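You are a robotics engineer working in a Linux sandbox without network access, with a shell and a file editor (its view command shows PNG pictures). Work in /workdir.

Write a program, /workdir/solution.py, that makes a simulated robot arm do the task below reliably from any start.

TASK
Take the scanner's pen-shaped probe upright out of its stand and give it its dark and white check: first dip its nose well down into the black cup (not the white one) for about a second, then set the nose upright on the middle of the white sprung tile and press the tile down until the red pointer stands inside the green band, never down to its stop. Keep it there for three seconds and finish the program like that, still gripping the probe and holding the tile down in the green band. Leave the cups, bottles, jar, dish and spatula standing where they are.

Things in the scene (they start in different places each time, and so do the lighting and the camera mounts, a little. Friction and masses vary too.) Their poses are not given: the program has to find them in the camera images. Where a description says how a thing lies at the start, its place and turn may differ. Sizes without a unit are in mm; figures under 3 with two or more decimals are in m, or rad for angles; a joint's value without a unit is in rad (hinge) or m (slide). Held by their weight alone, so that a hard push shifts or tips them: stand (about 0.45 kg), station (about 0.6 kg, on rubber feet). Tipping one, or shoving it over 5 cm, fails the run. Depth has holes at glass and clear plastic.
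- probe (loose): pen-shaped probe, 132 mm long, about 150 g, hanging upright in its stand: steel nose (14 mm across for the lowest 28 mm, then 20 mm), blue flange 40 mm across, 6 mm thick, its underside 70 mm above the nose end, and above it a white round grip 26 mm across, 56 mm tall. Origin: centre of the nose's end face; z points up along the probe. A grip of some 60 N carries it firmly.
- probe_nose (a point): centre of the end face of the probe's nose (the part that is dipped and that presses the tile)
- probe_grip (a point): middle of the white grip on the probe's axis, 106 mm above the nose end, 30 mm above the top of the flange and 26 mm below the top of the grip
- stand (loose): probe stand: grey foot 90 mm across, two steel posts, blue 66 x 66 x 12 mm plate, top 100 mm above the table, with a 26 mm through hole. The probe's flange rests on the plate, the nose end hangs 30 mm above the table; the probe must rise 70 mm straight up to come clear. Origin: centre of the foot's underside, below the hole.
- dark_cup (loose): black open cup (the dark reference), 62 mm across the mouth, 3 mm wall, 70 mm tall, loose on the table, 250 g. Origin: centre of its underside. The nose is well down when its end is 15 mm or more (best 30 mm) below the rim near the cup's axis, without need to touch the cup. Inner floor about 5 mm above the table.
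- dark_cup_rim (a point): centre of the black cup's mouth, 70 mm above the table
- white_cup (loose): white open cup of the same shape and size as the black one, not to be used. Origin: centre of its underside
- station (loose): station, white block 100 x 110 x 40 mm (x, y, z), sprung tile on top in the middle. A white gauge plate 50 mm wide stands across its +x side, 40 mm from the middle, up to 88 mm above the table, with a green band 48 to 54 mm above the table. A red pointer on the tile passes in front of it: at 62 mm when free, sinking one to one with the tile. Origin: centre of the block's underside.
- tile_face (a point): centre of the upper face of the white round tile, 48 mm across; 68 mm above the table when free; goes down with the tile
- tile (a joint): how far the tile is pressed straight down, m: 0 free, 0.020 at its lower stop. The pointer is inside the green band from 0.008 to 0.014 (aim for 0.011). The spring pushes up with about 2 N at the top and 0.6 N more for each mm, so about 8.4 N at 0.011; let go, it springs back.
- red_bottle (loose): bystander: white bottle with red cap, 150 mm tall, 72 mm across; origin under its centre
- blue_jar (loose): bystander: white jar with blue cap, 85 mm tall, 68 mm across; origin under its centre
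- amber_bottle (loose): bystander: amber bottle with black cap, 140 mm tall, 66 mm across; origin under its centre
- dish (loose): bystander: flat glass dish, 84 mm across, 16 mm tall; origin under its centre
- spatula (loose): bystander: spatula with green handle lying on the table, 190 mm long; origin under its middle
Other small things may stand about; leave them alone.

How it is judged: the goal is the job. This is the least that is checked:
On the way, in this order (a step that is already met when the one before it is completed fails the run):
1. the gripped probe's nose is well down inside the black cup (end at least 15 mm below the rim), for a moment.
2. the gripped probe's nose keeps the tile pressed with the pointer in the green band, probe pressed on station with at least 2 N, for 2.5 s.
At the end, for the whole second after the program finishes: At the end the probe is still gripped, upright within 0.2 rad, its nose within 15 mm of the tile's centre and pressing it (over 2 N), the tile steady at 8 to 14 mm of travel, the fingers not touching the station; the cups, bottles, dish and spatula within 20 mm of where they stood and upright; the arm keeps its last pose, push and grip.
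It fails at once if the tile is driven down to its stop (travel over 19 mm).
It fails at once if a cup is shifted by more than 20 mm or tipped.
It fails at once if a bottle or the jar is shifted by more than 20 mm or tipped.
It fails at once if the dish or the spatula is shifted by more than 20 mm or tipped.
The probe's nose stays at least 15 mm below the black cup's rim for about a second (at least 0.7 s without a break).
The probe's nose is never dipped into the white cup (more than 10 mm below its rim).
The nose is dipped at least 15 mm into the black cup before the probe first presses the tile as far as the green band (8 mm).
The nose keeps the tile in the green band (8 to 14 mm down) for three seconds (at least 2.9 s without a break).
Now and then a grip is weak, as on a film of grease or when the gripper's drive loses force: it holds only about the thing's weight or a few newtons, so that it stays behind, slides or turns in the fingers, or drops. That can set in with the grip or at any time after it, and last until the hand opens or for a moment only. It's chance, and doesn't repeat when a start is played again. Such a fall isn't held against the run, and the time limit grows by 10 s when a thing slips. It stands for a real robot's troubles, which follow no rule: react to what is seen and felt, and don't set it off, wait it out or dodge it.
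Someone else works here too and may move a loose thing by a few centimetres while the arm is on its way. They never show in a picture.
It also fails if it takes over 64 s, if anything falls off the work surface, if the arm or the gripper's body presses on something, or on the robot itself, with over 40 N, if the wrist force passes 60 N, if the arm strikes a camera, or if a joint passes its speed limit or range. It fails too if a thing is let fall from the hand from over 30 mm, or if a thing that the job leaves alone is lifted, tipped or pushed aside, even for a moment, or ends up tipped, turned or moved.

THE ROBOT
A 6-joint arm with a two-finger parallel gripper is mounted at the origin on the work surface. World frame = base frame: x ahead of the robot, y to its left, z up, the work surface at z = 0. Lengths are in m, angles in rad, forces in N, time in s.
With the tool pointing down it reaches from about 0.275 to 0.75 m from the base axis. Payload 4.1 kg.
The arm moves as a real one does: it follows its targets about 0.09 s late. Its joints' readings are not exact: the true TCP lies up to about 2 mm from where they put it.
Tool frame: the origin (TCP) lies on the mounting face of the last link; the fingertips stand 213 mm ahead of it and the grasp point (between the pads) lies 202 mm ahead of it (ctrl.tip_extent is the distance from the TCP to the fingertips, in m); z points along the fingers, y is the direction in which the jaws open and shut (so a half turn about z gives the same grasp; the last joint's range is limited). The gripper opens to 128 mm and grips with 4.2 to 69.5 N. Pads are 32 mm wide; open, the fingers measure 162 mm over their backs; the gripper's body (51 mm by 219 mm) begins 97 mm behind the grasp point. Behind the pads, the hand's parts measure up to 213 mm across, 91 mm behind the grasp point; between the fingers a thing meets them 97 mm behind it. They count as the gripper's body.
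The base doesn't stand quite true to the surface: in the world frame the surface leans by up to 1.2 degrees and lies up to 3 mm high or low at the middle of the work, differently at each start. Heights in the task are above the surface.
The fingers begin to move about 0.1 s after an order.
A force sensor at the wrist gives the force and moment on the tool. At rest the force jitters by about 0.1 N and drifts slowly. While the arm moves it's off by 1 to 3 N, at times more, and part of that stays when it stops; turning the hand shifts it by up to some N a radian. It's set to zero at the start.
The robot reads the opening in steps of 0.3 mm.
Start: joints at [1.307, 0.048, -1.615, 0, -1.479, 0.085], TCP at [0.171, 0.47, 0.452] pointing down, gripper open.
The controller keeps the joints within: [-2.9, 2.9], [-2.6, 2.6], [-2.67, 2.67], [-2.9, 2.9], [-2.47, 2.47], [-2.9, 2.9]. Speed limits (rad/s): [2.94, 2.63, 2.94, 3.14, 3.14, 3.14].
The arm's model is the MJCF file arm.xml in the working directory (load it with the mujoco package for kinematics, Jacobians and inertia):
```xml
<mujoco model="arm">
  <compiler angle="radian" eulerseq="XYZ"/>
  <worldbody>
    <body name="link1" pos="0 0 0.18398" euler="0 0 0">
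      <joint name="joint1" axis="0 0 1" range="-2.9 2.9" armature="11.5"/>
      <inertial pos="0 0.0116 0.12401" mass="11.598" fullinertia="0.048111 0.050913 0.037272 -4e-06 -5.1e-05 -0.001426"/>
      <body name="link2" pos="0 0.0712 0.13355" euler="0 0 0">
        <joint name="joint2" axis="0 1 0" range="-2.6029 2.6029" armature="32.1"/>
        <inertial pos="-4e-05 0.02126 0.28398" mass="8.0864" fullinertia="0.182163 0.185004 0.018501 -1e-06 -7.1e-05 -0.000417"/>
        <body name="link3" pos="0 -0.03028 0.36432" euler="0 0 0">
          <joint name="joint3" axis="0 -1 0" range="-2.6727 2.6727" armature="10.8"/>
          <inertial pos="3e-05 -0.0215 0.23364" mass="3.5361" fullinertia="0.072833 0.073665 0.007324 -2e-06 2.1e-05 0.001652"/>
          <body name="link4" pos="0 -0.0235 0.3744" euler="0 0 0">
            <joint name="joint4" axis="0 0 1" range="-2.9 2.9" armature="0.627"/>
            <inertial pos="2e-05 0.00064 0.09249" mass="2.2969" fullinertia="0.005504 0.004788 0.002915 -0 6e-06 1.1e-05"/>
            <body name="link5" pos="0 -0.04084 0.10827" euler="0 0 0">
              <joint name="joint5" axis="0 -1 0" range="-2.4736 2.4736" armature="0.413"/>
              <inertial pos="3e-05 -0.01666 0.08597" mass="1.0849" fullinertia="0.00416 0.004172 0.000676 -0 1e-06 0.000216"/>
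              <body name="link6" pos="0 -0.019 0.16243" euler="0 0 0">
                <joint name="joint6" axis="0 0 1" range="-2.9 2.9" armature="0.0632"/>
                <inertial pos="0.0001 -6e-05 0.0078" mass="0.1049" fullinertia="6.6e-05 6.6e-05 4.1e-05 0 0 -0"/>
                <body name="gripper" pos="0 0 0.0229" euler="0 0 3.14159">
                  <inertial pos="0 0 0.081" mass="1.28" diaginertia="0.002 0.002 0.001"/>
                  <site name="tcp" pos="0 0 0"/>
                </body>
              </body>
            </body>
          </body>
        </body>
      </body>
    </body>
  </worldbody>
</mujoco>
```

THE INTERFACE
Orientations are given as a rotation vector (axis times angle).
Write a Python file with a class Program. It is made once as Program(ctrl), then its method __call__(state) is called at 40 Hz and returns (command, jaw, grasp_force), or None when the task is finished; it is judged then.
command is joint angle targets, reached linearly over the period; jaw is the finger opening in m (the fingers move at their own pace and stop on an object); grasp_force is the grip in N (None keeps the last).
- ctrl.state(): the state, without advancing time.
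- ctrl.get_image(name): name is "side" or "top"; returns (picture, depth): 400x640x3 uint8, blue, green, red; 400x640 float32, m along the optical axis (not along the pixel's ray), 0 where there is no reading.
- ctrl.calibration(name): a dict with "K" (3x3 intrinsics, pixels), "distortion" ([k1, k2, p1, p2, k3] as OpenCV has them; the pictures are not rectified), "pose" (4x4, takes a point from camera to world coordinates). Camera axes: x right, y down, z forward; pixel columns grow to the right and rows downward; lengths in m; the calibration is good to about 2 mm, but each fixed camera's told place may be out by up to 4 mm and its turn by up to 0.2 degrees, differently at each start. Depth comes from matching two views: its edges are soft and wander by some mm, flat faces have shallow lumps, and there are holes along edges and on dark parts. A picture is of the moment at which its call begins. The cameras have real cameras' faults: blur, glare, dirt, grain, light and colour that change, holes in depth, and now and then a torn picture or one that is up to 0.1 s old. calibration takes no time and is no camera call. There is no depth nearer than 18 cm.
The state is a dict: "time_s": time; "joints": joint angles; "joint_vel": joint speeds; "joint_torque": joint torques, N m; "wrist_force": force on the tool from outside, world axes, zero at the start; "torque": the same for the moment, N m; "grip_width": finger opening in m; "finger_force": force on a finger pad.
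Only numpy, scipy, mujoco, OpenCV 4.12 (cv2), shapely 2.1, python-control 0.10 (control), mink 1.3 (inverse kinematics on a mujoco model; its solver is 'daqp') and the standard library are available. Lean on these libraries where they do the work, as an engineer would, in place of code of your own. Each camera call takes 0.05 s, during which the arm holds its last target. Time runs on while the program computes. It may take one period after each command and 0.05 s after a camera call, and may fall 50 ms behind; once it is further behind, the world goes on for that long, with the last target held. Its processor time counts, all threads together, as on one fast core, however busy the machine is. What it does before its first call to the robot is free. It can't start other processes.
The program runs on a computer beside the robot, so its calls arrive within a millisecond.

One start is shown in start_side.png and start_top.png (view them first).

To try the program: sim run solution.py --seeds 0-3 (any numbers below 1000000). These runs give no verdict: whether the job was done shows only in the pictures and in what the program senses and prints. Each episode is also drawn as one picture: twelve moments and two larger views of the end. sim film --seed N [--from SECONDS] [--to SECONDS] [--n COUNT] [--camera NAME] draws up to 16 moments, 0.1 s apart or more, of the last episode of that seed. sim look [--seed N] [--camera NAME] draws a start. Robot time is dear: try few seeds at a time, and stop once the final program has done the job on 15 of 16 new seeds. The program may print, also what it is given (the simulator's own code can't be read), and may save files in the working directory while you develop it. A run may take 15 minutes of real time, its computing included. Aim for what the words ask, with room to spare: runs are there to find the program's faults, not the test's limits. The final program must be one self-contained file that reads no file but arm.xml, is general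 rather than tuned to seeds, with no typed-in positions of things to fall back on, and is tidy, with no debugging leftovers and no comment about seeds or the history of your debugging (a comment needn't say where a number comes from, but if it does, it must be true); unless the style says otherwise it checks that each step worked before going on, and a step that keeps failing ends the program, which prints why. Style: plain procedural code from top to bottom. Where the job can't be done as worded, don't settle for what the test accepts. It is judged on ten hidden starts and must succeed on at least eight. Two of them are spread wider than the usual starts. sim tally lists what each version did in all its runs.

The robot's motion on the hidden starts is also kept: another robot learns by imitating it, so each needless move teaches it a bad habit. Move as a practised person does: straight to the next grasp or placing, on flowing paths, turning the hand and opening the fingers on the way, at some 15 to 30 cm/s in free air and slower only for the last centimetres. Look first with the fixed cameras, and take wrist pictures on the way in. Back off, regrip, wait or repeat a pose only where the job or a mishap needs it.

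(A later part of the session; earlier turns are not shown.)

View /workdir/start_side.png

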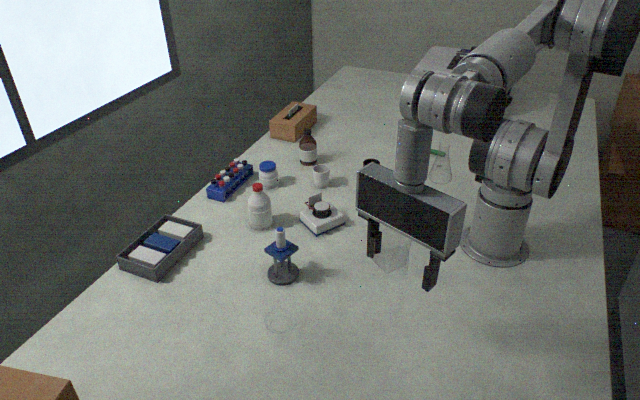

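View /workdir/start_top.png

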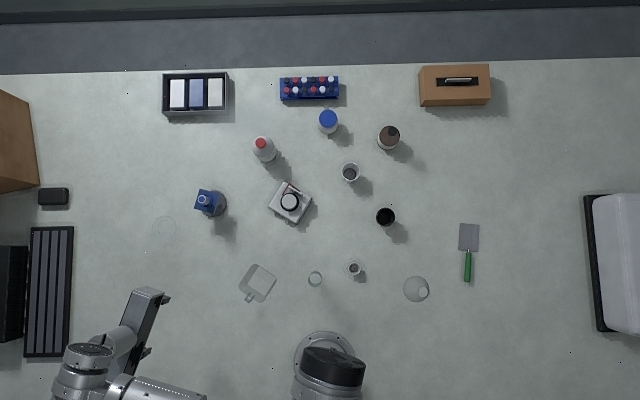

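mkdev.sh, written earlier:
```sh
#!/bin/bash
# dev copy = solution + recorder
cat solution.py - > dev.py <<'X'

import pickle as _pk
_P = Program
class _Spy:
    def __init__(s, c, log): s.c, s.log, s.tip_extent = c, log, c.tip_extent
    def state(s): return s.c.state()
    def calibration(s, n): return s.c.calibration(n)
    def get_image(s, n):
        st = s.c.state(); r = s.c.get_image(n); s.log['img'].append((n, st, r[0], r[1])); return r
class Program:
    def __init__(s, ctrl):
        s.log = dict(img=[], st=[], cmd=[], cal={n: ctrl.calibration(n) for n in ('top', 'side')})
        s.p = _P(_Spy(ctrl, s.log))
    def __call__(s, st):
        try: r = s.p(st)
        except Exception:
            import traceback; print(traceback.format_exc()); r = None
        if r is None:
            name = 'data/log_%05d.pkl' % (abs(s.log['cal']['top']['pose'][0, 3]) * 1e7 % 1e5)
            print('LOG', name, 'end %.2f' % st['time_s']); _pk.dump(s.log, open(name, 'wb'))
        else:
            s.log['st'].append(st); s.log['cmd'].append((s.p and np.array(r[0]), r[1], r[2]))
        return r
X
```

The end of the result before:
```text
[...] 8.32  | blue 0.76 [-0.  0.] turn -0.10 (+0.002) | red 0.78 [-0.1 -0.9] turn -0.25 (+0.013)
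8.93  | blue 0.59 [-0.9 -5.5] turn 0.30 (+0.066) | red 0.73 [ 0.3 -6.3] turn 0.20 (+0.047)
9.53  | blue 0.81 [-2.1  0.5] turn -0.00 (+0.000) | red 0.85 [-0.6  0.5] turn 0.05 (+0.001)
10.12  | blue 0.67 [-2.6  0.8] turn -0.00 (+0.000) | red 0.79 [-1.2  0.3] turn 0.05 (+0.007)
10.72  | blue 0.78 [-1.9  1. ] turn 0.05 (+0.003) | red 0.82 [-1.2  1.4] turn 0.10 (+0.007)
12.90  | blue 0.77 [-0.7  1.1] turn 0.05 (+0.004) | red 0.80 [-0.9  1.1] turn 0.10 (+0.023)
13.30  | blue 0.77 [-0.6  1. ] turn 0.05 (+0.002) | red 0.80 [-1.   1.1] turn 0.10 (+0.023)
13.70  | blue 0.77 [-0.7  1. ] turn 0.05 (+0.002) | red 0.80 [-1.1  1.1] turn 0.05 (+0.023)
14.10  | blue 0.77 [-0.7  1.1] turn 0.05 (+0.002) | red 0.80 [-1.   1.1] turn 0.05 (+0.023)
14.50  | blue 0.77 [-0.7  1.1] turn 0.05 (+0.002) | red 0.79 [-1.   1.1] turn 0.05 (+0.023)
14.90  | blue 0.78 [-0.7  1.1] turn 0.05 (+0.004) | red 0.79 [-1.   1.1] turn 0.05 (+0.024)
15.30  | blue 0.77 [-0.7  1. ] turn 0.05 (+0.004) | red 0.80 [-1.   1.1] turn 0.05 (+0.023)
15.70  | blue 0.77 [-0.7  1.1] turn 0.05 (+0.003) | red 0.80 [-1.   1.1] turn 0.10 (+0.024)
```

```bash
cd /workdir; cat > solution.py <<'E'
"""Give the scanner's probe its dark and white check.

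The job is one generator, job(), that yields a command per control period. Positions are
in the table's frame: the world frame tilted so that the work surface is z = 0.
A hand pose is (x, y, z of the grasp point, yaw of the jaw axis, pitch about the jaw axis).
"""
from types import SimpleNamespace as Record

import cv2
import mujoco
import numpy as np
from numpy.linalg import norm
from scipy.spatial.transform import Rotation

cv2.setNumThreads(1)

PERIOD = 0.025
UP = np.array([0.0, 0.0, 1.0])
CAMERAS = ("top", "side")

GRASP_AHEAD = 0.202      # TCP to grasp point
TIP_AHEAD = 0.011        # grasp point to fingertips
GRIP_FORCE = 60.0
GRIP_LENGTH = 0.096      # nose end to grasp point, which leaves the fingertips 9 mm off the flange

NOSE_IN_STAND = 0.030    # heights of the nose end above the table
NOSE_IN_CUP = 0.036
CUP_FLOOR = 0.005
TILE_FACE = 0.068
TILE_TRAVEL = 0.011
SPRING_PRELOAD, SPRING_RATE = 1.8, 600.0

FAST, VERTICAL, CREEP = 0.29, 0.17, 0.025
TURN_RATE = 1.0
SMOOTHING = np.hanning(18)[1:-1] / np.hanning(18).sum()


class Mishap(Exception):
    """A step went wrong in a way that another try may put right."""


class Failure(Exception):
    """The job can't go on."""


# ---------------------------------------------------------------- shapes of the things
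# A shape is a list of (corner points of a convex part, shade), painted in that order.

def ring(z, radius):
    a = np.linspace(0, 2 * np.pi, 24, endpoint=False)
    return np.c_[radius * np.cos(a), radius * np.sin(a), np.full(24, z)]


def cone(z0, r0, z1, r1):
    return np.r_[ring(z0, r0), ring(z1, r1)]


def box(xs, ys, zs):
    return np.array([[x, y, z] for x in xs for y in ys for z in zs])


def stand_shape(yaw):
    """The probe in its stand, shaded by blueness."""
    plate = Rotation.from_euler("z", yaw).apply(box((-0.033, 0.033), (-0.033, 0.033), (0.088, 0.1)))
    return [(cone(0.085, 0.055, 0.1, 0.055), 0), (plate, 1),
            (cone(0.106, 0.013, 0.162, 0.013), 0), (ring(0.162, 0.010), 1)]


def cup_shape():
    return [(cone(0, 0.031, 0.07, 0.038), 1), (cone(0, 0.024, 0.07, 0.031), 0)]


def tile_shape(travel):
    """The white tile on its black collar, with some of the white block around it."""
    face = TILE_FACE - travel
    return [(ring(0.04, 0.04), 0.9), (cone(0.04, 0.03, 0.056, 0.03), 0.1),
            (cone(0.056, 0.025, face - 0.001, 0.025), 0.1), (ring(face, 0.024), 1)]


def held_shape(yaw):
    """Flange, dark pads, white grip and blue cap around the grasp point, shaded by redness."""
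    turn = Rotation.from_euler("z", yaw)
    pads = [(turn.apply(box((s * 0.013, s * 0.023), (-0.016, 0.016), (0.085, 0.136))), 0.15) for s in (-1, 1)]
    parts = [(cone(0.07, 0.02, 0.076, 0.02), 0.2), *pads,
             (cone(0.076, 0.013, 0.132, 0.013), 1), (ring(0.132, 0.01), 0.2)]
    return [(points - UP * GRIP_LENGTH, shade) for points, shade in parts]


def make_things():
    """What to look for. Around the point z on a thing's axis, depth must give heights
    within `heights`, but for the share `outliers` of the pixels."""
    probe = Record(name="probe", channel="blue", grain=0.02, z=0.11, heights=(0.09, 0.18), outliers=0.6,
                   shapes=[stand_shape(a) for a in np.radians(np.arange(0, 90, 10))])
    cup = Record(name="black cup", channel="light", grain=0.05, z=0.06, heights=(-0.02, 0.07), outliers=0.3,
                 shapes=[cup_shape()])
    tile = Record(name="tile", channel="light", grain=0.03, z=TILE_FACE, heights=(0.04, 0.095), outliers=0.5,
                  shapes=[tile_shape(0)])
    return probe, cup, tile


# ---------------------------------------------------------------- cameras

def make_camera(name, calibration):
    K, pose = calibration["K"], calibration["pose"]
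    pixels = np.dstack(np.meshgrid(np.arange(640.0), np.arange(400.0)))
    rays = np.dstack([(pixels - K[:2, 2]) / np.diag(K)[:2], np.ones((400, 640))])
    return Record(name=name, f=np.diag(K)[:2], c=K[:2, 2], R=pose[:3, :3], t=pose[:3, 3],
                  rays=rays.astype(np.float32))


def project(cam, points):
    p = (points - cam.t) @ cam.R
    return p[..., :2] / p[..., 2:] * cam.f + cam.c


def at_height(cam, pixels, z):
    """Where the rays through the pixels meet the level z."""
    flat = (pixels - cam.c) / cam.f
    rays = np.concatenate([flat, np.ones_like(flat[..., :1])], axis=-1) @ cam.R.T
    return cam.t + rays * ((z - cam.t[2]) / rays[..., 2])[..., None]


def fit_table(cam, depth):
    """Slopes in x and y of the surface, and its height at x = 0.5, in the world frame."""
    d = depth[::4, ::4]
    p = (cam.rays[::4, ::4] * d[..., None])[d > 0] @ cam.R.T + cam.t
    p = p[(abs(p[:, 0] - 0.48) < 0.32) & (abs(p[:, 1]) < 0.5)]
    A = np.c_[p[:, 0] - 0.5, p[:, 1], np.ones(len(p))]
    plane = np.zeros(3)
    for band in (0.03, 0.012, 0.008, 0.008):
        near = abs(p[:, 2] - A @ plane) < band
        plane = np.linalg.lstsq(A[near], p[near, 2], rcond=None)[0]
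    return plane


def level_cameras(rob, shots):
    """Find the table's frame and express both cameras in it."""
    slope_x, slope_y, height = np.mean([fit_table(rob.cams[n], shots[n][1]) for n in CAMERAS], axis=0)
    rob.table_R = Rotation.from_rotvec([slope_y, -slope_x, 0]).as_matrix()
    # The measured height is less certain than the table's own spread, so it counts only in part.
    rob.table_origin = UP * (0.3 * height - 0.5 * slope_x)
    for cam in rob.cams.values():
        cam.R, cam.t = rob.table_R.T @ cam.R, rob.table_R.T @ (cam.t - rob.table_origin)
        cam.rise = cam.rays @ cam.R[2].astype(np.float32)


def outline(cam, points):
    return cv2.convexHull(np.round(project(cam, points)).astype(np.int32))


def make_view(rob, name, picture, depth):
    """Colour channels, the height at each pixel, and which pixels the robot leaves visible."""
    cam = rob.cams[name]
    b, g, r = cv2.split(picture.astype(np.float32) / 255)
    height = np.where(depth > 0, depth * cam.rise + np.float32(cam.t[2]), np.float32(np.nan))
    hidden = cv2.dilate((height > 0.19).astype(np.uint8), np.ones((5, 5), np.uint8))
    hand, R = hand_now(rob)
    half = rob.state["grip_width"] / 2
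    for s in (-1, 1):
        finger = box((-0.018, 0.018), (s * (half - 0.002), s * (half + 0.02)), (-0.1, TIP_AHEAD + 0.004))
        cv2.fillConvexPoly(hidden, outline(cam, hand + finger @ R.T), 1)
    if rob.holding:
        for part in (cone(-0.004, 0.011, 0.07, 0.015), cone(0.066, 0.023, 0.135, 0.018)):
            cv2.fillConvexPoly(hidden, outline(cam, hand - UP * rob.length + part) + rob.hand_pixels[name], 1)
    return Record(cam=cam, red=r, light=cv2.max(b, g), blue=(b - r) / (b + r + 0.3), height=height,
                  visible=(1 - hidden).astype(np.float32))


def take_view(rob, name):
    rob.state = rob.ctrl.state()
    return make_view(rob, name, *rob.ctrl.get_image(name))


# ---------------------------------------------------------------- finding things

def paint(cam, origin, shape):
    """The shape as the camera would see it: shades, mask and the patch's corner pixel."""
    outlines = [project(cam, origin + points) for points, _ in shape]
    corner = np.floor(np.vstack(outlines).min(0)).astype(int) - 1
    w, h = np.ceil(np.vstack(outlines).max(0)).astype(int) + 2 - corner
    fine = np.zeros((h * 6, w * 6, 2), np.float32)
    for points, (_, shade) in zip(outlines, shape):
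        hull = cv2.convexHull(np.round(((points - corner + 0.5) * 6 - 0.5) * 16).astype(np.int32))
        cv2.fillConvexPoly(fine, hull, (shade, 1), shift=4)
    soft = cv2.GaussianBlur(cv2.resize(fine, (w, h), interpolation=cv2.INTER_AREA), (0, 0), 0.6)
    return soft[..., 0] / np.maximum(soft[..., 1], 1e-3), (soft[..., 1] > 0.8).astype(np.float32), corner


def correlate(image, kernel):
    return cv2.matchTemplate(image, kernel, cv2.TM_CCORR)


def match(view, thing, shape, origin, reach):
    """Best normalised correlation of the shape's visible part within reach of origin,
    and the shift in pixels at which it is found."""
    cam = view.cam
    shades, mask, corner = paint(cam, origin, shape)
    size = np.array(mask.shape[::-1])
    margin = int(reach * cam.f[0] / norm(origin - cam.t)) + 2
    lo, hi = np.maximum(corner - margin, 0), np.minimum(corner + size + margin, (640, 400))
    if np.any(hi - lo < size + 2):
        return 0.0, np.zeros(2)
    window = np.s_[lo[1]:hi[1], lo[0]:hi[0]]
    visible = view.visible[window]
    image, shades = getattr(view, thing.channel)[window] * visible, shades * mask
    n = np.maximum(correlate(visible, mask), 1)
    image_sum, shade_sum = correlate(image, mask), correlate(visible, shades)
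    image_spread = np.maximum(correlate(image ** 2, mask) - image_sum ** 2 / n, 0) + n * thing.grain ** 2
    shade_spread = np.maximum(correlate(visible, shades ** 2) - shade_sum ** 2 / n, 0) + n * 0.1 ** 2
    score = (correlate(image, shades) - image_sum * shade_sum / n) / np.sqrt(image_spread * shade_spread)

    allowed = n > 0.6 * mask.sum()
    if thing.heights:
        height = view.height[window]
        wrong = cv2.blur(((height < thing.heights[0]) | (height > thing.heights[1])) * visible, (9, 9))
        u, v = np.round(project(cam, origin + UP * thing.z) - corner).astype(int)
        allowed &= wrong[v:v + score.shape[0], u:u + score.shape[1]] < thing.outliers
    inner = np.where(allowed, score, 0)[1:-1, 1:-1]
    j, i = np.add(np.unravel_index(inner.argmax(), inner.shape), 1)
    fraction = [np.clip(0.5 * (a - c) / min(a - 2 * b + c, -1e-6), -0.5, 0.5)
                for a, b, c in (score[j, i - 1:i + 2], score[j - 1:j + 2, i])]
    return float(inner.max()), lo - corner + (i, j) + fraction


def locate(view, thing, shape, xy, reach):
    """Score and place on the table of the shape's best match near xy."""
    for r in (reach, 0.004):
        origin = np.append(xy, 0)
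        score, shift = match(view, thing, shape, origin, r)
        xy = at_height(view.cam, project(view.cam, origin + UP * thing.z) + shift, thing.z)[:2]
    return score, xy


def best_shape(view, thing, xy):
    """As locate(), trying every turn of the thing; the best is kept as thing.shape."""
    tries = [(*locate(view, thing, shape, xy, 0.008), shape) for shape in thing.shapes]
    score, xy, thing.shape = max(tries, key=lambda t: t[0])
    return score, xy


def search(view, thing):
    """Score and place of the thing anywhere within the arm's reach."""
    tries = [locate(view, thing, shape, np.array([x, y]), 0.085) for shape in thing.shapes[::5]
             for x in np.arange(0.28, 0.8, 0.16) for y in np.arange(-0.48, 0.5, 0.16)]
    tries = [t for t in tries if 0.25 < norm(t[1]) < 0.8]
    return best_shape(view, thing, max(tries, key=lambda t: t[0])[1])


def side_axes(rob, xy):
    """Horizontal directions along and across the side camera's line of sight to xy."""
    along = xy - rob.cams["side"].t[:2]
    along /= norm(along)
    return along, np.array([-along[1], along[0]])


def map_obstacles(view):
    """Points of all that stands on the table. Glass has no depth and is taken to be tall."""
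    glass = cv2.morphologyEx(np.isnan(view.height).astype(np.uint8), cv2.MORPH_OPEN, np.ones((5, 5), np.uint8))
    height = cv2.medianBlur(np.nan_to_num(view.height), 3)
    v, u = np.nonzero((height > 0.02) & (height < 0.2) & (view.visible > 0))
    solid = at_height(view.cam, np.c_[u, v], height[v, u])
    v, u = np.nonzero((glass > 0) & (view.visible > 0))
    points = np.r_[solid, at_height(view.cam, np.c_[u, v], 0.09) + UP * 0.09]
    return points[(norm(points[:, :2], axis=1) > 0.17) & (norm(points[:, :2], axis=1) < 0.95)]


def survey(rob):
    """Find the table, the probe, the black cup and the tile before the arm moves."""
    for _ in range(5):
        shots = {name: rob.ctrl.get_image(name) for name in CAMERAS}
        rob.cams = {name: make_camera(name, rob.ctrl.calibration(name)) for name in CAMERAS}
        level_cameras(rob, shots)
        top, side = (make_view(rob, name, *shots[name]) for name in CAMERAS)
        missing, gaps = [], []
        for thing in (rob.probe, rob.cup, rob.tile):
            score, thing.xy = search(top, thing)
            print("DBG", thing.name, round(score, 2), thing.xy.round(4))
            if score < 0.62:
                missing.append(thing.name)
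            score, xy = locate(side, thing, thing.shape, thing.xy, 0.015)
            if score > 0.72 and norm(xy - thing.xy) < 0.025:
                gaps.append(xy - thing.xy)
        if not missing:
            break
    else:
        raise Failure("can't find the " + " or the ".join(missing))

    # Each camera is a few mm out. Share their disagreement between them; along its own
    # line of sight the side camera is the poorer.
    gap = np.median(gaps, axis=0) if gaps else np.zeros(2)
    along, across = side_axes(rob, rob.probe.xy)
    correction = 0.5 * (gap @ across) * across + 0.25 * (gap @ along) * along
    rob.bias = {"top": -correction, "side": gap - correction}
    for thing in (rob.probe, rob.cup, rob.tile):
        thing.xy, thing.rumour = thing.xy + correction, None
    rob.obstacles = map_obstacles(top) + np.append(correction, 0)
    near_stand = norm(rob.obstacles[:, :2] - rob.probe.xy, axis=1) < 0.05
    rob.obstacles[near_stand, 2] = np.minimum(rob.obstacles[near_stand, 2], 0.1)


def follow(rob, view, thing):
    """Look whether someone has moved the thing. A new place counts once two views agree on it."""
    bias = rob.bias[view.cam.name]
    for reach in (0.06, 0.025):
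        score, xy = locate(view, thing, thing.shape, thing.xy + bias, reach)
        if norm(xy - bias - thing.xy) < 0.08:
            break
    if score > 0.5 and norm(xy - bias - thing.xy) > 0.007:
        score, xy = best_shape(view, thing, xy)
    shift = xy - bias - thing.xy
    print("DBG %.2f follow %s %s %.2f" % (rob.state["time_s"], view.cam.name, thing.name, score), (shift * 1e3).round(1))
    if score < 0.66 or norm(shift) > 0.08:
        thing.rumour = None
    elif norm(shift) < 0.007:
        thing.rumour = None
    elif thing.rumour is None or norm(shift - thing.rumour) > 0.005:
        thing.rumour = shift
    else:
        print(f"the {thing.name} has been moved by {1000 * norm(shift):.0f} mm")
        own = norm(rob.obstacles[:, :2] - thing.xy, axis=1) < 0.05
        rob.obstacles[own, :2] += shift
        thing.xy, thing.rumour = thing.xy + (shift + thing.rumour) / 2, None
        return True
    return False


def see_held(rob, view):
    """Score and pixel shift of the probe from where it belongs between the fingers."""
    hand, R = hand_now(rob)
    whole = Record(cam=view.cam, red=view.red, visible=np.ones_like(view.red))
    thing = Record(channel="red", grain=0.02, heights=None)
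    return match(whole, thing, held_shape(np.arctan2(R[1, 1], R[0, 1])), hand, 0.035)


def slide_seen(rob, view):
    """How far the probe has slid down in the fingers; 0 if the view doesn't tell."""
    score, shift = see_held(rob, view)
    hand = hand_now(rob)[0]
    down = (project(view.cam, hand - 0.01 * UP) - project(view.cam, hand)) / 0.01
    off = shift - rob.held_shift
    slide = off @ down / (down @ down)
    print("DBG %.2f held %.2f slide %.1f lat %.1f" % (rob.state["time_s"], score, slide * 1e3, norm(off - slide * down)))
    return slide if score > 0.55 and norm(off - slide * down) < 2.5 else 0.0


# ---------------------------------------------------------------- moving the arm
# A lead point runs along straight legs; the hand follows its running mean, which rounds
# the corners and eases starts and stops.

def hand_frame(yaw, pitch):
    return Rotation.from_euler("ZYX", [yaw + np.pi / 2, pitch, np.pi]).as_matrix()


def forward(rob, joints):
    """Grasp point and tool axes in the table's frame."""
    rob.data.qpos[:] = joints
    mujoco.mj_kinematics(rob.model, rob.data)
    R = rob.data.site("tcp").xmat.reshape(3, 3)
    point = rob.data.site("tcp").xpos + R[:, 2] * GRASP_AHEAD
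    return rob.table_R.T @ (point - rob.table_origin), rob.table_R.T @ R


def hand_now(rob):
    return forward(rob, rob.state["joints"])


def inverse(rob, pose, joints):
    """Joint angles for the pose, by Newton steps from the given ones; None if out of reach."""
    frame, J = hand_frame(*pose[3:]), np.zeros((6, 6))
    for _ in range(30):
        point, R = forward(rob, joints)
        error = np.r_[rob.table_R @ (pose[:3] - point), rob.table_R @ Rotation.from_matrix(frame @ R.T).as_rotvec()]
        if norm(error) < 2e-5:
            return joints if np.all(abs(joints) < rob.model.jnt_range[:, 1] - 0.01) else None
        mujoco.mj_comPos(rob.model, rob.data)
        mujoco.mj_jac(rob.model, rob.data, J[:3], J[3:], rob.table_R @ point + rob.table_origin,
                      rob.model.body("gripper").id)
        step = J.T @ np.linalg.solve(J @ J.T + 1e-5 * np.eye(6), error)
        joints = joints + step * min(1, 0.5 / norm(step))
    return None


def halt(rob, pose):
    rob.legs, rob.trail = [], np.tile(pose, (len(SMOOTHING), 1))


def halt_here(rob):
    halt(rob, np.r_[hand_now(rob)[0], (SMOOTHING @ rob.trail)[3:]])


def lead(rob):
    return rob.trail[-1].copy()


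def lead_at(rob, z):
    pose = lead(rob)
    pose[2] = z
    return pose


def arrived(rob):
    return not rob.legs and np.ptp(rob.trail, axis=0).max() < 3e-4


def advance(rob):
    """Move the lead point on by one period."""
    pose, left = lead(rob), PERIOD
    while rob.legs and left > 0:
        goal, speed = rob.legs[0]
        need = max(norm(goal[:3] - pose[:3]) / speed, abs(goal[3:] - pose[3:]).max() / TURN_RATE)
        pose = pose + (goal - pose) * left / max(need, left)
        left -= need
        if left >= 0:
            rob.legs.pop(0)
    rob.trail = np.vstack([rob.trail[1:], pose])


def tick(rob, periods=1):
    """Send the command that lies so many periods further along the path."""
    for _ in range(periods):
        advance(rob)
    joints = inverse(rob, SMOOTHING @ rob.trail, rob.joints)
    if joints is None:
        raise Failure("the way leads out of the arm's reach")
    rob.joints, rob.start_offset = joints, 0.9 * rob.start_offset
    change = joints + rob.start_offset - rob.command
    rob.command = rob.command + change / max(1, abs(change).max() / (2.4 * PERIOD))
    rob.state = yield rob.command, rob.jaw, GRIP_FORCE
    rob.forces = np.vstack([rob.forces[-39:], rob.state["wrist_force"]])
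    if rob.holding and rob.state["grip_width"] < 0.02:
        rob.holding = False
        raise Mishap("the probe has slipped out of the fingers")


def glance(rob, name):
    """Take a view while moving. The arm holds its target for two periods meanwhile, so the
    commands before and after each make up for one of them."""
    yield from tick(rob, 2)
    view = take_view(rob, name)
    rob.owed = 1
    return view


def step(rob):
    periods, rob.owed = 1 + rob.owed, 0
    yield from tick(rob, periods)


def pause(rob, seconds):
    end = rob.state["time_s"] + seconds
    while rob.state["time_s"] < end - 1e-6:
        yield from step(rob)


def finish_move(rob):
    while not arrived(rob):
        yield from step(rob)


def tallest_near(rob, a, b, radius):
    """Height of the tallest obstacle within radius of the line from a to b."""
    p, line = rob.obstacles[:, :2] - a, b - a
    share = np.clip(p @ line / max(line @ line, 1e-9), 0, 1)
    return rob.obstacles[norm(p - share[:, None] * line, axis=1) < radius, 2].max(initial=0)


def plan(rob, goal, entry):
    """Legs up, across and down onto the goal; the hand may shift sideways from the height entry up."""
    here = lead(rob)
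    hang, radius = (rob.length, 0.035) if rob.holding else (TIP_AHEAD, 0.065)
    level = entry
    if norm(goal[:2] - here[:2]) > 0.07:
        level = max(entry, tallest_near(rob, here[:2], goal[:2], radius) + 0.025 + hang)
    rob.legs = [(lead_at(rob, level), 0.2)] if here[2] < level else []
    rob.legs += [(np.r_[goal[:2], level, goal[3:]], FAST), (goal, VERTICAL)]


def approach(rob, thing, z, entry, yaw, pitch=0.0, then=()):
    """Bring the grasp point to the height z over the thing, watching it, the held probe and the
    wrist force on the way. `then` are further heights to creep on to without a stop."""
    def set_out():
        goal = np.r_[thing.xy, z, yaw, pitch]
        plan(rob, goal, entry)
        rob.legs += [(np.r_[goal[:2], lower, goal[3:]], CREEP) for lower in then]

    set_out()
    next_look, slid = rob.state["time_s"] + 0.35, False
    free_force = rob.forces[-10:, 2].mean() * 0 + rob.free_force
    while hand_now(rob)[0][2] > z + 0.003 or len(rob.legs) > len(then):
        yield from step(rob)
        hand = hand_now(rob)[0]
        distance = norm(hand[:2] - thing.xy)
        if distance < 0.02 and hand[2] < entry and rob.forces[-2:, 2].min() > free_force + 7:
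            halt_here(rob)
            raise Mishap(f"met something on the way down to the {thing.name}")
        if rob.state["time_s"] < next_look or hand[2] < z + 0.008 and distance < 0.02:
            continue
        name = "top" if distance > 0.22 and rob.last_camera == "side" else "side"
        if thing.rumour is None:
            rob.last_camera = name
        view = yield from glance(rob, rob.last_camera)
        if follow(rob, view, thing):
            set_out()
        if rob.holding and view.cam.name == "side":
            slide = slide_seen(rob, view)
            if slid and slide > 0.007:
                raise Mishap(f"the probe has slid {1000 * slide:.0f} mm in the fingers")
            slid = slide > 0.007
        doubt = slid or thing.rumour is not None
        next_look = rob.state["time_s"] + (0.05 if doubt else 0.25 if distance < 0.08 else 0.5)


# ---------------------------------------------------------------- the steps of the job

def facing_yaw(rob, xy):
    """The jaw direction that shows the side camera the probe between the fingers."""
    across = side_axes(rob, xy)[1]
    return np.arctan2(across[1], across[0])


def finger_room(rob, xy, yaw, opening):
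    """Least distance of the open fingers from anything tall enough to meet them."""
    jaws = np.array([np.cos(yaw), np.sin(yaw)]) * (opening / 2 + 0.01)
    p = rob.obstacles[rob.obstacles[:, 2] > 0.102, :2] - xy
    return min(norm(p - s * jaws, axis=1).min(initial=1) for s in (-1, 1)) - 0.018


def close_fingers(rob):
    rob.jaw = 0.0
    end = rob.state["time_s"] + 1.0
    while rob.state["time_s"] < end and rob.state["finger_force"] < 0.8 * GRIP_FORCE:
        yield from step(rob)
    if not 0.022 < rob.state["grip_width"] < 0.029:
        raise Mishap(f"the fingers closed to {1000 * rob.state['grip_width']:.0f} mm, not on the probe's grip")
    rob.holding = True


def pick_from_stand(rob):
    options = [(facing_yaw(rob, rob.probe.xy) + turn, opening) for turn in (0, 0.3, -0.3, 0.6, -0.6)
               for opening in (0.085, 0.06)]
    yaw, rob.jaw = max(options, key=lambda o: min(finger_room(rob, rob.probe.xy, *o), 0.015))
    yield from approach(rob, rob.probe, NOSE_IN_STAND + GRIP_LENGTH, 0.2, yaw)
    rob.length = GRIP_LENGTH
    yield from close_fingers(rob)
    rob.free_force = rob.forces[-10:-3, 2].mean() - 1.5

    # The gripped probe is at a known place, so it shows the side camera's sideways error.
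    view = take_view(rob, "side")
    score, rob.held_shift = see_held(rob, view)
    hand = hand_now(rob)[0]
    across = side_axes(rob, hand[:2])[1]
    error = at_height(view.cam, project(view.cam, hand) + rob.held_shift, hand[2])[:2] - hand[:2]
    correction = (rob.bias["side"] - error) @ across * across
    print("DBG held", round(score, 2), rob.held_shift.round(1), (correction * 1e3).round(1), yaw, rob.free_force)
    if score > 0.55 and norm(correction) < 0.012:
        for thing in (rob.probe, rob.cup, rob.tile):
            thing.xy = thing.xy + correction
        rob.bias = {name: bias - correction for name, bias in rob.bias.items()}
    rob.hand_pixels["side"] = np.round(rob.held_shift).astype(np.int32)


def dip(rob):
    yield from approach(rob, rob.cup, NOSE_IN_CUP + rob.length, 0.112 + rob.length, facing_yaw(rob, rob.cup.xy))
    yield from pause(rob, 0.4)
    follow(rob, take_view(rob, "top"), rob.tile)
    yield from pause(rob, 0.3)
    slide_seen(rob, take_view(rob, "side"))
    rob.free_force = rob.forces[-10:, 2].mean()
    yield from pause(rob, 0.1)


def tile_travel(rob, zero, samples):
    return max(0.0, (rob.forces[-samples:, 2].mean() - zero - SPRING_PRELOAD) / SPRING_RATE)


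def press(rob):
    touch = TILE_FACE + rob.length
    yield from approach(rob, rob.tile, touch + 0.014, 0.112 + rob.length, facing_yaw(rob, rob.tile.xy),
                        then=[touch - 0.004])
    while hand_now(rob)[0][2] > touch + 0.007:
        yield from step(rob)
    zero = np.median(rob.forces[-10:, 2])
    print("DBG zero", zero, rob.free_force)
    contact = None
    while True:
        z = hand_now(rob)[0][2]
        travel = tile_travel(rob, zero, 2)
        if contact is None and rob.forces[-2:, 2].min() > zero + 1.5:
            contact = z + 0.001
        if z < touch - 0.035:
            raise Mishap("no tile under the nose")
        if travel > TILE_TRAVEL - 0.004:
            break
        rob.legs = [(lead_at(rob, z - (TILE_TRAVEL - travel)), CREEP)]
        yield from step(rob)
    yield from finish_move(rob)
    for i in range(7):
        yield from pause(rob, 0.45)
        print("DBG hold force %.1f pos %.1f contact %.1f" % (tile_travel(rob, zero, 8) * 1e3, (contact - hand_now(rob)[0][2]) * 1e3, (contact - touch) * 1e3))
        if i % 3 == 0:
            view = take_view(rob, "side")
            slide_seen(rob, view)
            s, xy = locate(view, rob.tile, tile_shape(0.011), rob.tile.xy + rob.bias["side"], 0.03)
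            print("DBG pressed", s, (xy - rob.bias["side"] - rob.tile.xy) * 1e3)


def job(rob):
    survey(rob)
    point, R = hand_now(rob)
    halt(rob, np.r_[point, np.arctan2(R[1, 1], R[0, 1]), 0])
    rob.command = rob.state["joints"]
    rob.joints = inverse(rob, lead(rob), rob.command)
    rob.start_offset = rob.command - rob.joints
    try:
        yield from pick_from_stand(rob)
        yield from dip(rob)
        yield from press(rob)
    except Mishap as m:
        print("MISHAP", rob.state["time_s"], m)
        rob.holding = False
        rob.legs = []
        for i in range(8):
            take_view(rob, "side")
            yield from pause(rob, 0.1)
        rob.legs = [(lead_at(rob, 0.3), 0.2), (np.r_[0.25, 0.45, 0.3, lead(rob)[3:]], 0.3)]
        yield from finish_move(rob)
        take_view(rob, "top"), take_view(rob, "side")


class Program:
    def __init__(self, ctrl):
        model = mujoco.MjModel.from_xml_path("arm.xml")
        probe, cup, tile = make_things()
        rob = Record(ctrl=ctrl, model=model, data=mujoco.MjData(model), probe=probe, cup=cup, tile=tile,
                     holding=False, owed=0, forces=np.zeros((1, 3)), free_force=0.0, last_camera="top",
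                     hand_pixels={name: np.zeros(2, np.int32) for name in CAMERAS}, state=ctrl.state())
        self.steps, self.started = job(rob), False

    def __call__(self, state):
        try:
            command = self.steps.send(state if self.started else None)
        except StopIteration:
            return None
        except Failure as failure:
            print("stopped:", failure)
            return None
        self.started = True
        return command
E
./mkdev.sh; sim run dev.py --seeds 0-3 | cut -c1-250
```

```text
seed 0: ran (15.41 s, 0.33 s of it while the program computed)
  peaks (forces smoothed over 0.04 s; joint_speed as a share of its limit): {'wrist_N': 6.57, 'joint_speed': 0.39}
  printed:
    DBG probe 0.9 [0.692  0.0113]
    DBG black cup 0.69 [0.4106 0.2535]
    DBG tile 0.82 [ 0.5168 -0.1791]
    DBG 0.48 follow side probe 0.90 [ 0.  -0.1]
    DBG 1.03 follow top probe 0.90 [-0. -0.]
    DBG 1.56 follow side probe 0.90 [ 0.1 -0.2]
    DBG 2.08 follow top probe 0.85 [ 0.1 -0.2]
    DBG 2.61 follow side probe 0.91 [ 0.  -0.4]
    DBG 3.13 follow side probe 0.90 [ 0.  -0.1]
    DBG 3.41 follow side probe 0.90 [-0.  -0.1]
    DBG held 0.87 [0.5 0.2] [-1.1 -0.6] 0.5091938225033174 -1.5207515105383123
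    DBG 4.41 follow top black cup 0.73 [0.5 0.2]
    DBG 4.93 follow side black cup 0.89 [0.5 0.1]
    DBG 4.93 held 0.90 slide -0.8 lat 0.2
    DBG 5.46 follow side black cup 0.89 [0.5 0.1]
    DBG 5.46 held 0.90 slide -1.0 lat 0.3
    DBG 5.98 follow side black cup 0.89 [0.6 0.1]
    DBG 5.98 held 0.88 slide -1.9 lat 0.3
    DBG 6.26 follow side black cup 0.89 [ 0.9 -0.7]
    DBG 6.26 held 0.89 slide -1.4 lat 0.3
    DBG 6.53 follow side black cup 0.90 [ 1.  -0.8]
    DBG 6.53 held 0.90 slide -1.2 lat 0.4
    DBG 7.06 follow top tile 0.83 [0.  0.1]
    DBG 7.36 held 0.89 slide -1.4 lat 0.3
    DBG 7.83 follow top tile 0.83 [0.  0.1]
    DBG 8.38 follow side tile 0.83 [-1.1  2.7]
    DBG 8.38 held 0.90 slide -1.3 lat 0.3
    DBG 8.91 follow side tile 0.62 [-4.4  1.6]
    DBG 8.91 held 0.89 slide -0.4 lat 0.1
    DBG 9.43 follow side tile 0.90 [0.2 1.7]
    DBG 9.43 held 0.89 slide -0.4 lat 0.2
    DBG 9.71 follow side tile 0.92 [0.3 2.1]
    DBG 9.71 held 0.89 slide -0.3 lat 0.1
    DBG zero -1.5078736505667352 -1.60363079640477
    DBG hold force 10.6 pos 9.9 contact -0.4
    DBG 11.36 held 0.87 slide -0.3 lat 0.0
    DBG pressed 0.8991048336029053 [0.23814487 2.02229461]
    DBG hold force 10.7 pos 9.9 contact -0.4
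    DBG hold force 10.7 pos 9.9 contact -0.4
    DBG hold force 10.7 pos 9.9 contact -0.4
    DBG 12.71 held 0.86 slide -0.3 lat 0.0
    DBG pressed 0.8992308378219604 [0.24669711 2.07543736]
    DBG hold force 10.7 pos 9.9 contact -0.4
    DBG hold force 10.7 pos 9.9 contact -0.4
    DBG hold force 10.7 pos 9.9 contact -0.4
    DBG 14.06 held 0.87 slide -0.3 lat 0.0
    DBG pressed 0.8994335532188416 [0.2775938  2.10786041]
    LOG data/log_61778 end 14.06
seed 1: ran (13.59 s, 0.34 s of it while the program computed)
  peaks (forces smoothed over 0.04 s; joint_speed as a share of its limit): {'wrist_N': 7.14, 'joint_speed': 0.56}
  printed:
    DBG probe 0.87 [0.3932 0.3834]
    DBG black cup 0.88 [ 0.5016 -0.2108]
    DBG tile 0.84 [ 0.5317 -0.325 ]
    DBG 0.49 follow side probe 0.90 [ 0.4 -2.8]
    DBG 1.02 follow side probe 0.90 [ 0.4 -2.6]
    DBG 1.54 follow side probe 0.90 [ 0.3 -3.1]
    DBG 1.82 follow side probe 0.90 [ 0.4 -2.9]
    DBG held 0.69 [-0.1 -1.6] [-0.7 -0.3] 0.4194901381535498 -1.3121758967714852
    DBG 2.87 follow top black cup 0.88 [-0.2  0.1]
    DBG 3.39 follow side black cup 0.22 [-29.  -61.3]
    DBG 3.39 held 0.71 slide -1.2 lat 0.0
    DBG 3.92 follow top black cup 0.89 [ 0.1 -0.1]
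    DBG 4.47 follow side black cup 0.83 [-0.7  0.5]
    DBG 4.47 held 0.75 slide 1.0 lat 0.1
    DBG 4.99 follow side black cup 0.78 [-0.7 -0.1]
    DBG 4.99 held 0.79 slide 13.5 lat 0.8
    DBG 5.09 follow side black cup 0.80 [-0.7 -0.2]
    DBG 5.09 held 0.79 slide 2.3 lat 0.6
    DBG 5.62 follow side black cup 0.79 [-0.2 -1.2]
    DBG 5.62 held 0.79 slide 2.2 lat 0.4
    DBG 6.32 follow top tile 0.85 [-0.3 -0.6]
    DBG 6.62 held 0.75 slide 3.8 lat 0.6
    DBG 7.09 follow side tile 0.40 [-24.3 -11.3]
    DBG 7.09 held 0.76 slide 4.2 lat 0.6
    DBG 7.62 follow side tile 0.89 [-0.1  0.7]
    DBG 7.62 held 0.78 slide 3.0 lat 0.5
    DBG 7.89 follow side tile 0.87 [0.3 0.6]
    DBG 7.89 held 0.61 slide 3.6 lat 0.7
    DBG zero -1.2765689421386601 -1.743115121642559
    DBG hold force 10.8 pos 10.2 contact 0.2
    DBG 9.54 held 0.59 slide 3.3 lat 0.7
    DBG pressed 0.7983906269073486 [-0.06805601  0.39565648]
    DBG hold force 10.8 pos 10.2 contact 0.2
    DBG hold force 10.8 pos 10.2 contact 0.2
    DBG hold force 10.8 pos 10.2 contact 0.2
    DBG 10.89 held 0.58 slide 3.2 lat 0.7
    DBG pressed 0.8040244579315186 [-0.09851897  0.45479831]
    DBG hold force 10.8 pos 10.2 contact 0.2
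    DBG hold force 10.8 pos 10.2 contact 0.2
    DBG hold force 10.8 pos 10.2 contact 0.2
    DBG 12.24 held 0.57 slide 3.3 lat 0.6
    DBG pressed 0.8009617328643799 [-0.05987765  0.45731998]
    LOG data/log_78805 end 12.24
seed 2: ran (14.42 s, 0.34 s of it while the program computed)
  peaks (forces smoothed over 0.04 s; joint_speed as a share of its limit): {'wrist_N': 5.4, 'joint_speed': 0.46}; upsets: ['station was moved 19 mm at 8.5 s']
  printed:
    DBG probe 0.9 [0.4775 0.1562]
    DBG black cup 0.81 [ 0.6805 -0.0647]
    DBG tile 0.78 [0.5626 0.3455]
    DBG 0.49 follow side probe 0.88 [ 2.1 -2.9]
    DBG 1.02 follow top probe 0.90 [0.4 0.1]
    DBG 1.54 follow side probe 0.89 [ 1.5 -4.1]
    DBG 2.07 follow side probe 0.89 [ 2.2 -2.5]
    DBG 2.34 follow side probe 0.89 [ 2.1 -2.8]
    DBG 2.62 follow side probe 0.89 [ 2.  -2.7]
    DBG held 0.82 [-3.6  0.7] [-8.6 -3.7] 0.40586121858610175 -0.9347172489454588
    DBG 3.62 follow top black cup 0.81 [0. 0.]
    DBG 4.14 follow side black cup 0.83 [-0.6 -0. ]
    DBG 4.14 held 0.80 slide -1.1 lat 0.3
    DBG 4.67 follow side black cup 0.83 [-0.6  0.1]
    DBG 4.67 held 0.84 slide -0.7 lat 0.5
    DBG 5.19 follow side black cup 0.81 [-0.5  0. ]
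    DBG 5.19 held 0.84 slide -2.3 lat 0.7
    DBG 5.47 follow side black cup 0.82 [-0.2 -0.9]
    DBG 5.47 held 0.87 slide -2.4 lat 0.6
    DBG 6.04 follow top tile 0.78 [ 0.1 -0.1]
    DBG 6.34 held 0.87 slide -1.8 lat 0.9
    DBG 6.82 follow top tile 0.78 [ 0.1 -0. ]
    DBG 7.34 follow side tile 0.92 [-0.2  0.6]
    DBG 7.34 held 0.85 slide -2.3 lat 0.7
    DBG 7.87 follow side tile 0.92 [-0.1  0.6]
    DBG 7.87 held 0.81 slide -1.2 lat 0.4
    DBG 8.39 follow side tile 0.92 [-0.   0.6]
    DBG 8.39 held 0.79 slide -1.7 lat 0.1
    DBG 8.67 follow side tile 0.91 [16.6 -8.4]
    DBG 8.67 held 0.77 slide -0.7 lat 0.1
    DBG zero -1.6032712274486711 -1.8260364853884627
    DBG hold force 8.8 pos 10.9 contact 0.8
    DBG 10.37 held 0.78 slide -3.3 lat 0.2
    DBG pressed 0.8661293387413025 [17.91798808 -8.99555107]
    DBG hold force 8.8 pos 10.9 contact 0.8
    DBG hold force 8.8 pos 10.9 contact 0.8
    DBG hold force 8.8 pos 10.9 contact 0.8
    DBG 11.72 held 0.78 slide -3.3 lat 0.2
    DBG pressed 0.8662875294685364 [17.90846316 -8.98197945]
    DBG hold force 8.8 pos 10.9 contact 0.8
    DBG hold force 8.8 pos 10.9 contact 0.8
    DBG hold force 8.8 pos 10.9 contact 0.8
    DBG 13.07 held 0.78 slide -3.3 lat 0.2
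    DBG pressed 0.8665729761123657 [17.91084067 -8.98638051]
    LOG data/log_44571 end 13.07
seed 3: ran (14.97 s, 0.34 s of it while the program computed)
  peaks (forces smoothed over 0.04 s; joint_speed as a share of its limit): {'wrist_N': 7.09, 'joint_speed': 0.44}; upsets: ['station was moved 25 mm at 1.1 s']
  printed:
    DBG probe 0.86 [0.5218 0.084 ]
    DBG black cup 0.85 [ 0.6184 -0.1904]
    DBG tile 0.81 [0.3936 0.2727]
    DBG 0.49 follow side probe 0.90 [ 0.5 -0.7]
    DBG 1.02 follow top probe 0.86 [-0. -0.]
    DBG 1.54 follow side probe 0.92 [-0.9 -1.3]
    DBG 2.07 follow side probe 0.90 [ 0.7 -0.5]
    DBG 2.59 follow side probe 0.89 [ 0.5 -0.3]
    DBG 2.87 follow side probe 0.88 [ 0.4 -0.1]
    DBG held 0.8 [-0.1 -0. ] [-0.1 -0.1] 0.42964968768719947 -1.661149373510457
    DBG 3.79 follow top black cup 0.84 [0. 0.]
    DBG 4.34 follow side black cup 0.65 [-4.1  0.1]
    DBG 4.34 held 0.80 slide 0.7 lat 0.2
    DBG 4.87 follow side black cup 0.85 [-0.2  0.5]
    DBG 4.87 held 0.78 slide -1.3 lat 0.0
    DBG 5.39 follow side black cup 0.82 [ 0.4 -0.6]
    DBG 5.39 held 0.75 slide -1.7 lat 0.0
    DBG 5.67 follow side black cup 0.83 [ 0.4 -0.9]
    DBG 5.67 held 0.78 slide -1.3 lat 0.1
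    DBG 6.17 follow top tile 0.80 [-12.4  21.5]
    DBG 6.47 held 0.81 slide -1.3 lat 0.2
    DBG 6.94 follow side tile 0.89 [-13.6  25.1]
    the tile has been moved by 29 mm
    DBG 6.94 held 0.78 slide -1.0 lat 0.0
    DBG 7.47 follow top tile 0.80 [ 0.5 -1.8]
    DBG 7.99 follow side tile 0.89 [-0.6  1.7]
    DBG 7.99 held 0.80 slide -0.6 lat 0.2
    DBG 8.52 follow side tile 0.89 [-0.7  1.7]
    DBG 8.52 held 0.81 slide -0.6 lat 0.3
    DBG 9.04 follow side tile 0.88 [-0.7  1.8]
    DBG 9.04 held 0.73 slide 1.4 lat 0.3
    DBG 9.32 follow side tile 0.87 [-0.7  1.9]
    DBG 9.32 held 0.76 slide -3.6 lat 1.0
    DBG zero -1.4000993705039089 -1.9580904881104062
    DBG hold force 10.7 pos 11.6 contact 1.8
    DBG 10.92 held 0.78 slide 0.7 lat 0.4
    DBG pressed 0.7367082238197327 [-0.86081403  3.05753088]
    DBG hold force 10.7 pos 11.6 contact 1.8
    DBG hold force 10.7 pos 11.6 contact 1.8
    DBG hold force 10.7 pos 11.6 contact 1.8
    DBG 12.27 held 0.78 slide 0.7 lat 0.4
    DBG pressed 0.7391397356987 [-0.85180273  3.0527066 ]
    DBG hold force 10.7 pos 11.6 contact 1.8
    DBG hold force 10.7 pos 11.6 contact 1.8
    DBG hold force 10.7 pos 11.6 contact 1.8
    DBG 13.62 held 0.78 slide 0.7 lat 0.4
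    DBG pressed 0.738478422164917 [-0.8528115   3.05523776]
    LOG data/log_08236 end 13.62
seed 0 drawn, picture: /workdir/pics/film_32_0.png
seed 1 drawn, picture: /workdir/pics/film_32_1.png
seed 2 drawn, picture: /workdir/pics/film_32_2.png
seed 3 drawn, picture: /workdir/pics/film_32_3.png
4 run
```

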